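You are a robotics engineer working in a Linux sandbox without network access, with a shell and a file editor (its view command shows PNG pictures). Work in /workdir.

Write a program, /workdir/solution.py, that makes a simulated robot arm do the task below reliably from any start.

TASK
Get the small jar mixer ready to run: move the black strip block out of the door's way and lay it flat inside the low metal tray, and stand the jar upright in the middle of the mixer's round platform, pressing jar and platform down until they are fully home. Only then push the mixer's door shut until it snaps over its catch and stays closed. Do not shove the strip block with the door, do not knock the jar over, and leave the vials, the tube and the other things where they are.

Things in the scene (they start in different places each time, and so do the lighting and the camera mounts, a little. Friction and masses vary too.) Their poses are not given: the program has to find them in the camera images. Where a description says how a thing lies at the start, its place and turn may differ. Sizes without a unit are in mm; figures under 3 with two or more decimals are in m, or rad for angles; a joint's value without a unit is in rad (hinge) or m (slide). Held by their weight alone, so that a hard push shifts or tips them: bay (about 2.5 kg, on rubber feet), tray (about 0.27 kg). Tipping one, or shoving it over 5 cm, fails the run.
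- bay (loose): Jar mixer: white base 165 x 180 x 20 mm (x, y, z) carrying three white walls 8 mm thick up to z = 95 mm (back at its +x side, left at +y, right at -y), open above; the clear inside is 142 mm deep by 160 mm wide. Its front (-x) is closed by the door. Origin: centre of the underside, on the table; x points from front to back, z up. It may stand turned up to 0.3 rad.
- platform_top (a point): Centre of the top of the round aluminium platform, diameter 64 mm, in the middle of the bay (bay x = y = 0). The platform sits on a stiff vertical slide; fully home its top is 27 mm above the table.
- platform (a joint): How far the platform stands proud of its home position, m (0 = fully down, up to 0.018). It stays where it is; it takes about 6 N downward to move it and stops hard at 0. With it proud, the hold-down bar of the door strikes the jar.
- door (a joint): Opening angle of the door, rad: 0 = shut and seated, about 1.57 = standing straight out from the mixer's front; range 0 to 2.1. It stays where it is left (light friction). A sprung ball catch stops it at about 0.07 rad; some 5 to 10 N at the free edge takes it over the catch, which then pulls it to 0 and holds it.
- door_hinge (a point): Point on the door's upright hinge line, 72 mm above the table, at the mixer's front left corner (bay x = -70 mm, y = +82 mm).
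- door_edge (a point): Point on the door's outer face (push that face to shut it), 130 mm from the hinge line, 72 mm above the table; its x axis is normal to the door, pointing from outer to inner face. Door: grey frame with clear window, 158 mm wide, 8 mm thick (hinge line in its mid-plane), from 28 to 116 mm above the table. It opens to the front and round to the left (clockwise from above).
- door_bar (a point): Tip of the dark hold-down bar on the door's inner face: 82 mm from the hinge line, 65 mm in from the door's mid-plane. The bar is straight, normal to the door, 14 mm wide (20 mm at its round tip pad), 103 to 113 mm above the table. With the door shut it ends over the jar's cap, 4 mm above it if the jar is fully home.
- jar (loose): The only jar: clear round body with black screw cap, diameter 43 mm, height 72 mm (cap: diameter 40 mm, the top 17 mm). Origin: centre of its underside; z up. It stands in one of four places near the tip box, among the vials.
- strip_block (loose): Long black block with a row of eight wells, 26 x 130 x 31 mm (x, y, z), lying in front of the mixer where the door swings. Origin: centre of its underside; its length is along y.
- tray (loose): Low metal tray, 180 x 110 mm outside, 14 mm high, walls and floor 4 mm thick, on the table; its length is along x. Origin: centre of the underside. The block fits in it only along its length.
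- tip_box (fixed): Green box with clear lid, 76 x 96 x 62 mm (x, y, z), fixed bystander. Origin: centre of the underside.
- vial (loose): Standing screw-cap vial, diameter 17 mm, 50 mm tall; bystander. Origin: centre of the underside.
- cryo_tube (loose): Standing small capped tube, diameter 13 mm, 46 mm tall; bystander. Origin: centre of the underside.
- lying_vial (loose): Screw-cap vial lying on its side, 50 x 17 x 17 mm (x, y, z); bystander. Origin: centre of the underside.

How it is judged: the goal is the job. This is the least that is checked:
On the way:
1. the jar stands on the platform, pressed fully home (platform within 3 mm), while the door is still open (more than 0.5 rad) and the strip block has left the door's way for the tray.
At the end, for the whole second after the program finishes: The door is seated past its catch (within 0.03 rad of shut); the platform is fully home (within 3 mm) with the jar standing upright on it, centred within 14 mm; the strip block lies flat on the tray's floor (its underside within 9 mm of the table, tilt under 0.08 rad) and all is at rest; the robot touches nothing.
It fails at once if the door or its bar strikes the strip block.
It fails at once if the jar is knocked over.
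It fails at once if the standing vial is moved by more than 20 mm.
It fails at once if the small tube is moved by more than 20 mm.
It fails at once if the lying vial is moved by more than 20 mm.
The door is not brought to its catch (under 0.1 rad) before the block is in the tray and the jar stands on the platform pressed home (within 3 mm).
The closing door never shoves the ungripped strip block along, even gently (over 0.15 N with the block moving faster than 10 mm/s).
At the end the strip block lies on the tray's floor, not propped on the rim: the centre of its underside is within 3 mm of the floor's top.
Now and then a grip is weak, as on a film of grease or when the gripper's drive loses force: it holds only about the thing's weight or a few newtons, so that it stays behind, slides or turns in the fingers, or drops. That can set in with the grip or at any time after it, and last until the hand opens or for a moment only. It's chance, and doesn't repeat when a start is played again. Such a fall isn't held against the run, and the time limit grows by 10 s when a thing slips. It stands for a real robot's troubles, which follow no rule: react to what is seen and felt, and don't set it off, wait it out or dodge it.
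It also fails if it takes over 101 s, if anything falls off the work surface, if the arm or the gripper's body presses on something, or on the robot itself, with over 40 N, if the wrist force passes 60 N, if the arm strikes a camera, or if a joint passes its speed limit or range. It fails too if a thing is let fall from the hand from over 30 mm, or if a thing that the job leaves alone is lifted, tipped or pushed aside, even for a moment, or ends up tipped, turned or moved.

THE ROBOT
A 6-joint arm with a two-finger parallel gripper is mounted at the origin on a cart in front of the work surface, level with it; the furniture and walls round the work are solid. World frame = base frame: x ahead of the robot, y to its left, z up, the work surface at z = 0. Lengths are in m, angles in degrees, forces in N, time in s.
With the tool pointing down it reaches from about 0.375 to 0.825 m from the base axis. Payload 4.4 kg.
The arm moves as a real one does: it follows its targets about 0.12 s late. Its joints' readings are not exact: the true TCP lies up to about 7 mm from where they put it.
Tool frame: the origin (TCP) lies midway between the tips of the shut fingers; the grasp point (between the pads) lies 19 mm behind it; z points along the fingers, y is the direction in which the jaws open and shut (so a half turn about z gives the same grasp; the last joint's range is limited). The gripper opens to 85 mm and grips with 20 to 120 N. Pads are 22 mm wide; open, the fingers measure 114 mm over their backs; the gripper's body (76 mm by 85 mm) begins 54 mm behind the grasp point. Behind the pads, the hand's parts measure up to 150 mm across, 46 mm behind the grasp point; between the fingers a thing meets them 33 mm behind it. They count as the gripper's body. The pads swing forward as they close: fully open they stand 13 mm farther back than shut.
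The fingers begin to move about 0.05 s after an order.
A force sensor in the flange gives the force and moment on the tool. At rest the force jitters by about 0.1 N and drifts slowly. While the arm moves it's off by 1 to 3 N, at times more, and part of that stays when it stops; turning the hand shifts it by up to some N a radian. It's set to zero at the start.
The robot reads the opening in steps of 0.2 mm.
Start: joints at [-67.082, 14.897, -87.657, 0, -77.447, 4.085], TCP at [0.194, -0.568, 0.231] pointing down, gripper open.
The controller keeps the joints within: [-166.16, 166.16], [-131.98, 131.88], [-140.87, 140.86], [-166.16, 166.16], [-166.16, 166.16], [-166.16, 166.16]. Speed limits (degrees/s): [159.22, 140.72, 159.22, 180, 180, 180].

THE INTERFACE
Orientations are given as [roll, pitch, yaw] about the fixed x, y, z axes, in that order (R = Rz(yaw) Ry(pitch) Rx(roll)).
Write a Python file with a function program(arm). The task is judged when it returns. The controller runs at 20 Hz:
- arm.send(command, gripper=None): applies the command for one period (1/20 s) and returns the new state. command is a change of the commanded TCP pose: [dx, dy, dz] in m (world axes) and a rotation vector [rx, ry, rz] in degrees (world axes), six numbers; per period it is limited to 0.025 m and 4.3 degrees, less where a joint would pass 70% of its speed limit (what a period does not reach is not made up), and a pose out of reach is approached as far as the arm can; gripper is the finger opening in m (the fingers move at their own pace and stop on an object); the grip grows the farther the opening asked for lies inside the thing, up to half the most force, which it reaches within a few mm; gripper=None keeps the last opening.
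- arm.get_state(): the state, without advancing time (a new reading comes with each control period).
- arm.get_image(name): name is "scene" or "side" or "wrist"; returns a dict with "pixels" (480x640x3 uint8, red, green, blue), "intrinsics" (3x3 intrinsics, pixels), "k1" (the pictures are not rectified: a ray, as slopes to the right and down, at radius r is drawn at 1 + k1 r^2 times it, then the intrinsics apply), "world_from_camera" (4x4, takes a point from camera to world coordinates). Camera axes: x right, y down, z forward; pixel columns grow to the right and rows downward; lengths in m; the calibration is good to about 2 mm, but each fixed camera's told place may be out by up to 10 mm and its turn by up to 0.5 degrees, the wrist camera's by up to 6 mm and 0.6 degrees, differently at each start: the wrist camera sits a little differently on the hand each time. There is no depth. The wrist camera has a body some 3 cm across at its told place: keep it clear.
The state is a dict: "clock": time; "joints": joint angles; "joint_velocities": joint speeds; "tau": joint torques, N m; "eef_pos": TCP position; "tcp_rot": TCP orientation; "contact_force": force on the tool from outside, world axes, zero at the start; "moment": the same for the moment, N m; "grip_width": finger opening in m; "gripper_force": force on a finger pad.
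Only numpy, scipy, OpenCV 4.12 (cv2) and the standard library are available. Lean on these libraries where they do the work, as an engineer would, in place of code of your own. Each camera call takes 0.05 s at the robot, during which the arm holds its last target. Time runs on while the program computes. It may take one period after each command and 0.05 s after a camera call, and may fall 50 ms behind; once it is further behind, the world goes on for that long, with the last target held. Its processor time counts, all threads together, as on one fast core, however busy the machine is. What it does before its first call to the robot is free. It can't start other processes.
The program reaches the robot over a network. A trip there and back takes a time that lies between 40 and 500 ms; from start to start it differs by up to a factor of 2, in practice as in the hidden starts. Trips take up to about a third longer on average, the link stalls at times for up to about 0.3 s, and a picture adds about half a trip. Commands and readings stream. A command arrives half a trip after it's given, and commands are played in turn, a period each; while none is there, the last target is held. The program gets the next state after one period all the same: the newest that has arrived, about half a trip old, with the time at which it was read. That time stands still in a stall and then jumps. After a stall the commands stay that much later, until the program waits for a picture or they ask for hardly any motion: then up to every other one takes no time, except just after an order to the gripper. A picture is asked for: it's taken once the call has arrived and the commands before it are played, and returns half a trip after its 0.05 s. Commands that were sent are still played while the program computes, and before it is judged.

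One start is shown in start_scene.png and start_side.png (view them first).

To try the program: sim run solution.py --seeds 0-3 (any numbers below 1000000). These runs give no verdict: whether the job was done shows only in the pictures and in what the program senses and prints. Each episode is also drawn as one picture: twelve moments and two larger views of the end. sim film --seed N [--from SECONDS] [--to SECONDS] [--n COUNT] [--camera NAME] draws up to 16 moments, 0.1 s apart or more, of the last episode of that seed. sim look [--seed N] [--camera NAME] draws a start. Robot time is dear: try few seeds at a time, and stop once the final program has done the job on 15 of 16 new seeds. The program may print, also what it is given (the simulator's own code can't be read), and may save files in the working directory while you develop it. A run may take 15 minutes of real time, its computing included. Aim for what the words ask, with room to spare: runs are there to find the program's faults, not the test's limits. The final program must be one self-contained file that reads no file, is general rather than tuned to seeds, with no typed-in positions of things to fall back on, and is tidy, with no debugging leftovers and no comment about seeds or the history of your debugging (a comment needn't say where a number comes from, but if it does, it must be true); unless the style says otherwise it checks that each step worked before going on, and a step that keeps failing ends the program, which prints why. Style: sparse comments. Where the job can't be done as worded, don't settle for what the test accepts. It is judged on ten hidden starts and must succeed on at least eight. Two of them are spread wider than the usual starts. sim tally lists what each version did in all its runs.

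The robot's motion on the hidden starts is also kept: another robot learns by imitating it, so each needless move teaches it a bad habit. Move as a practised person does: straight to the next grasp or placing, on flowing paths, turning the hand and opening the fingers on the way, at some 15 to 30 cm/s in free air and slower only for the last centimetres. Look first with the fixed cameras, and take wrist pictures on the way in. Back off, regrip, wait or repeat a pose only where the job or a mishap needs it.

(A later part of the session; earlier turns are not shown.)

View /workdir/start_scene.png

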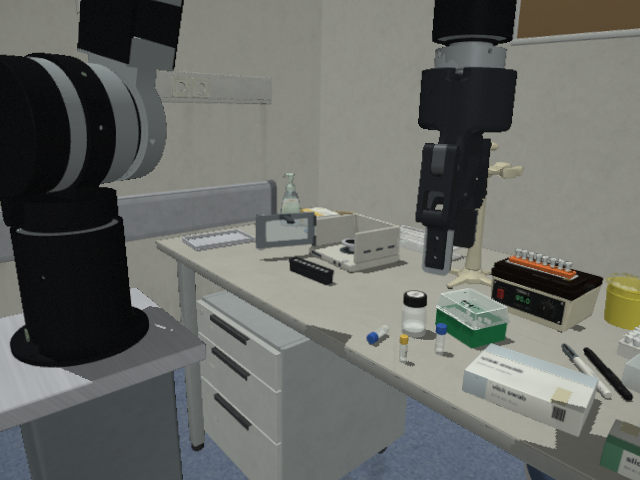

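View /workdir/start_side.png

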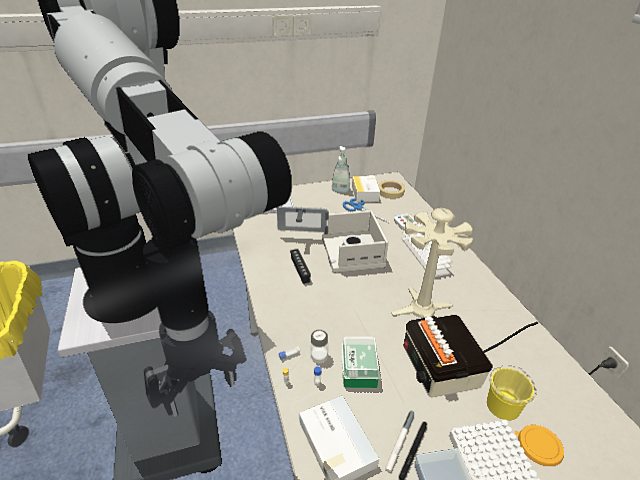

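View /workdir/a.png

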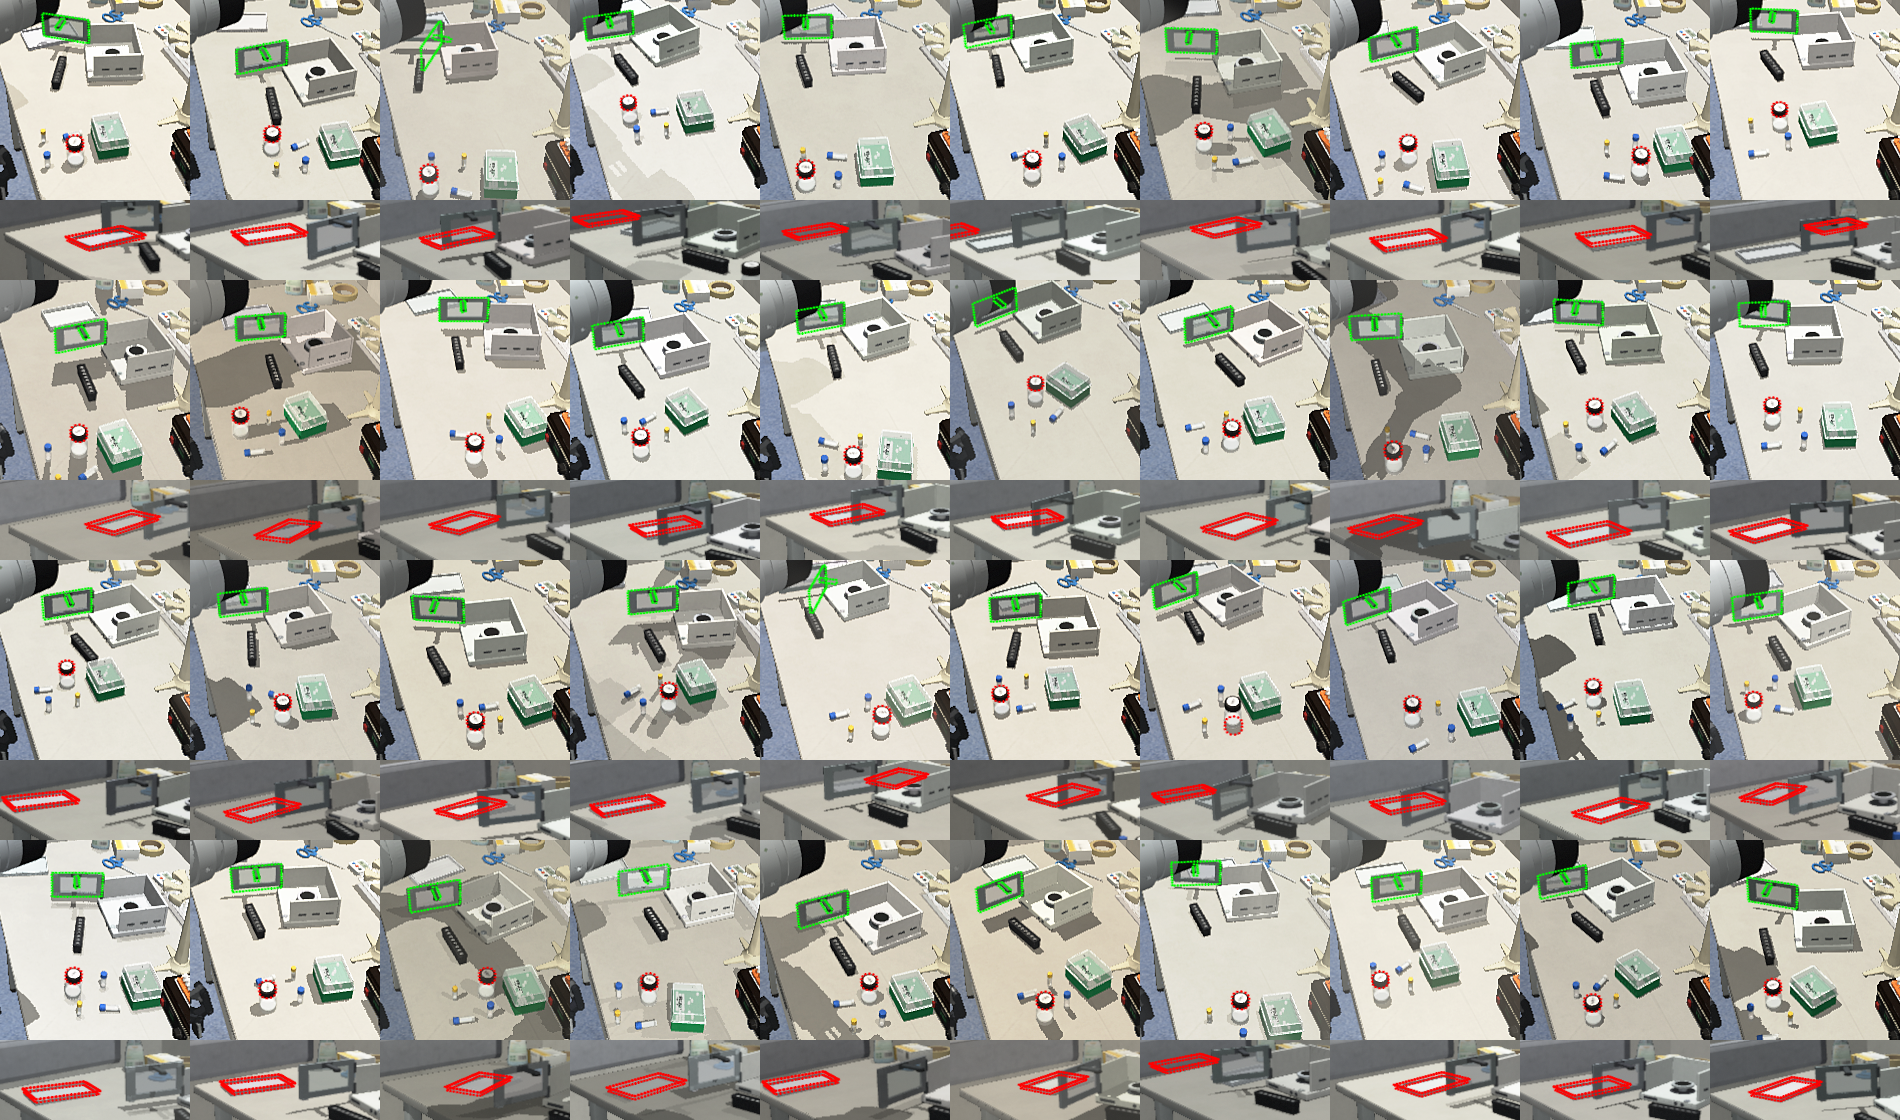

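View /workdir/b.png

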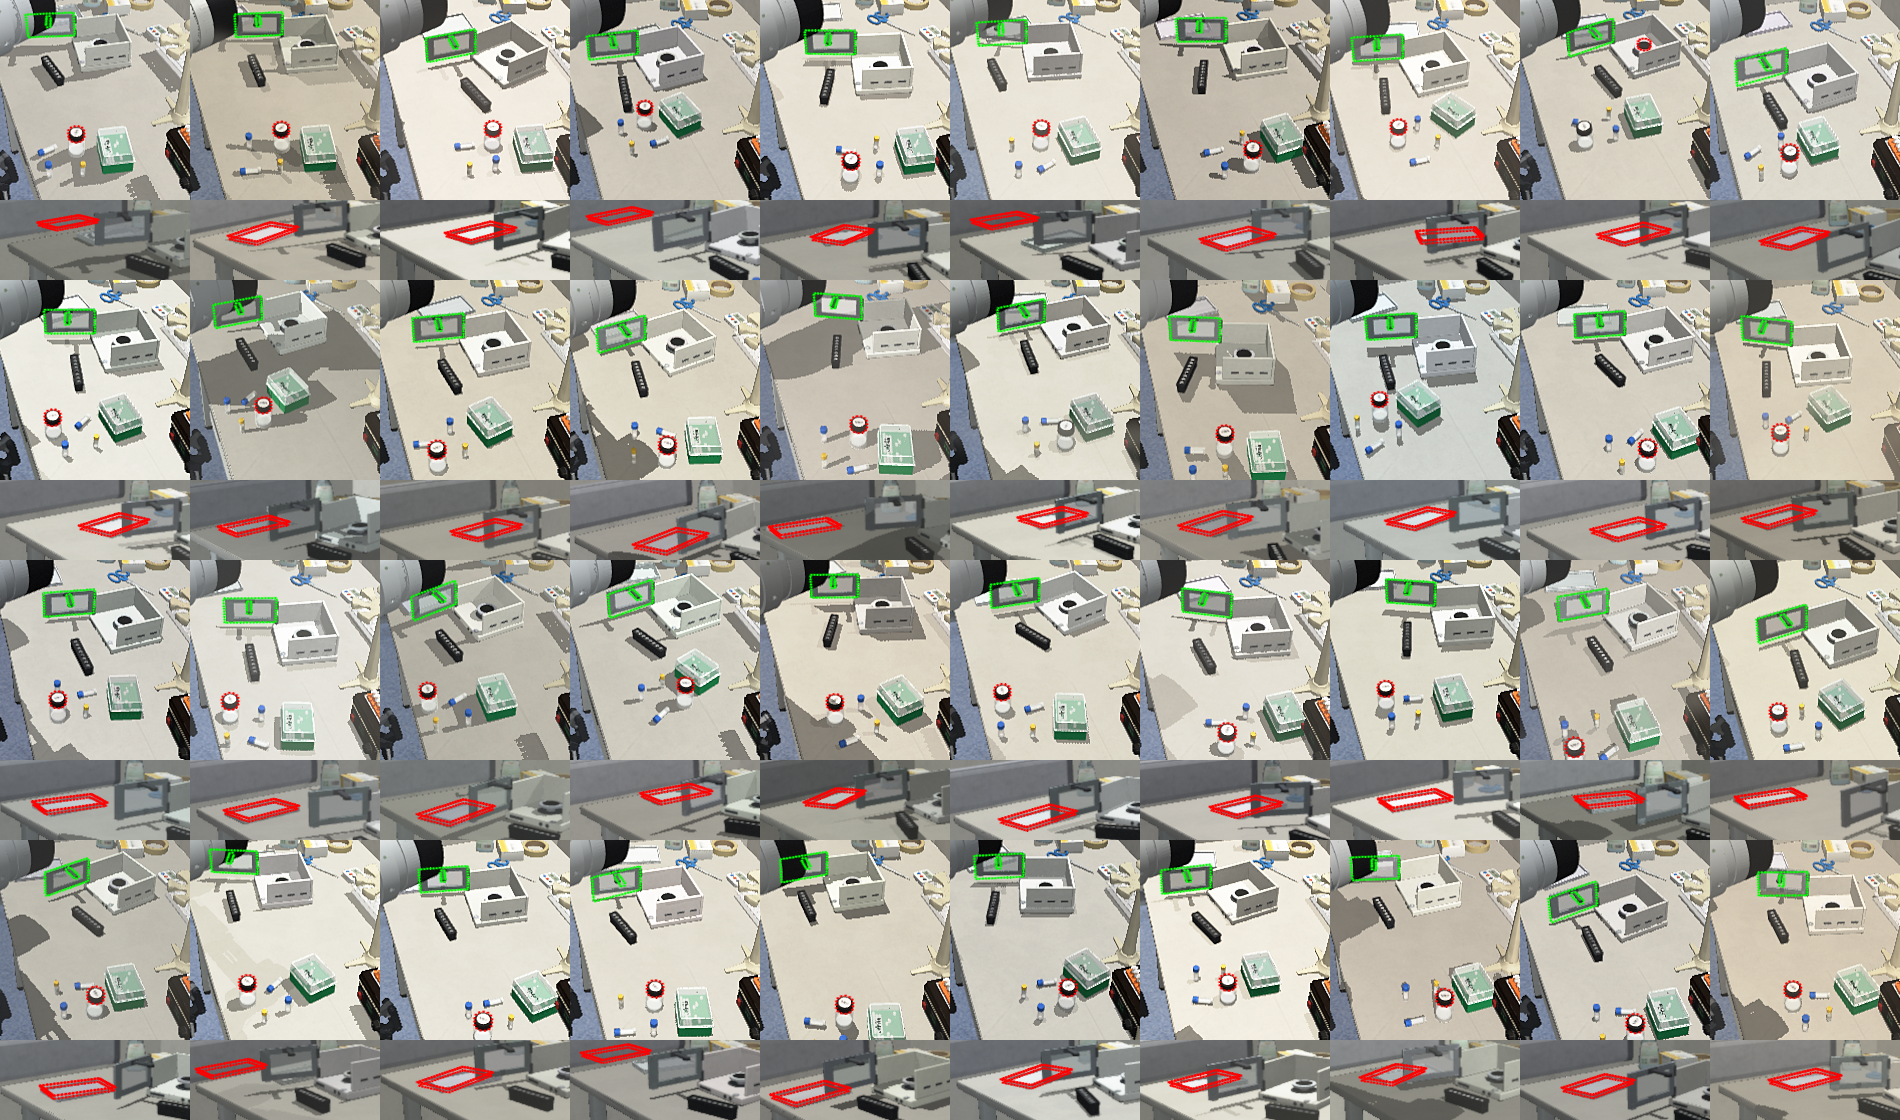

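```bash
cd /workdir; python3 - <<'E'
s=open('t6.py').read()
a=s.index("tiles=[]")
open('lk.py','w').write(s[:a]+"""
import os
if not os.path.exists('looks.pkl'):
    L={}
    for l in open('looks.txt'):
        w=l.split();L[int(w[0])]=(mk('side',w[2]),mk('scene',w[4]))
    pickle.dump(L,open('looks.pkl','wb'))
L=pickle.load(open('looks.pkl','rb'))
""")
E
python3 - <<'E'
from lk import *
o=[]
for s in (148,155,126,151,168):
    v=L[s][0];print(s,[(round(float(a),2),p[:2]) for a,p in find_dark(v,CAP,0)])
    im=cv2.resize(v.rgb[...,::-1],None,fx=5,fy=5,interpolation=cv2.INTER_CUBIC)
    for h,c,a in v.dark_blobs():
        if a<600: cv2.polylines(im,[(h*5+2).astype(np.int32)],True,(0,0,255))
    o.append(im[1400:2000,1320:1700])
cv2.imwrite('a.png',np.hstack(o))
E
```

View /workdir/a.png

```text
148 [(0.87, array([0.694, 0.021])), (0.83, array([ 0.418, -0.261])), (0.83, array([ 0.418, -0.261])), (0.6, array([ 0.545, -0.311])), (0.41, array([ 0.39 , -0.308])), (0.4, array([ 0.475, -0.303])), (0.35, array([ 0.478, -0.231]))]
155 [(0.86, array([0.675, 0.052])), (0.71, array([ 0.675, -0.377])), (0.7, array([0.735, 0.325])), (0.46, array([ 0.498, -0.382])), (0.38, array([ 0.414, -0.305])), (0.35, array([ 0.635, -0.46 ])), (0.28, array([ 0.417, -0.381]))]
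126 [(0.67, array([ 0.467, -0.393])), (0.42, array([0.783, 0.211])), (0.41, array([ 0.389, -0.298]))]
151 [(0.78, array([ 0.439, -0.244])), (0.73, array([0.747, 0.214])), (0.68, array([0.623, 0.07 ]))]
168 [(0.85, array([ 0.366, -0.422])), (0.77, array([ 0.675, -0.017])), (0.42, array([ 0.627, -0.064])), (0.42, array([0.53, 0.12])), (0.42, array([ 0.495, -0.34 ])), (0.28, array([ 0.429, -0.458])), (0.17, array([ 0.411, -0.363]))]
```

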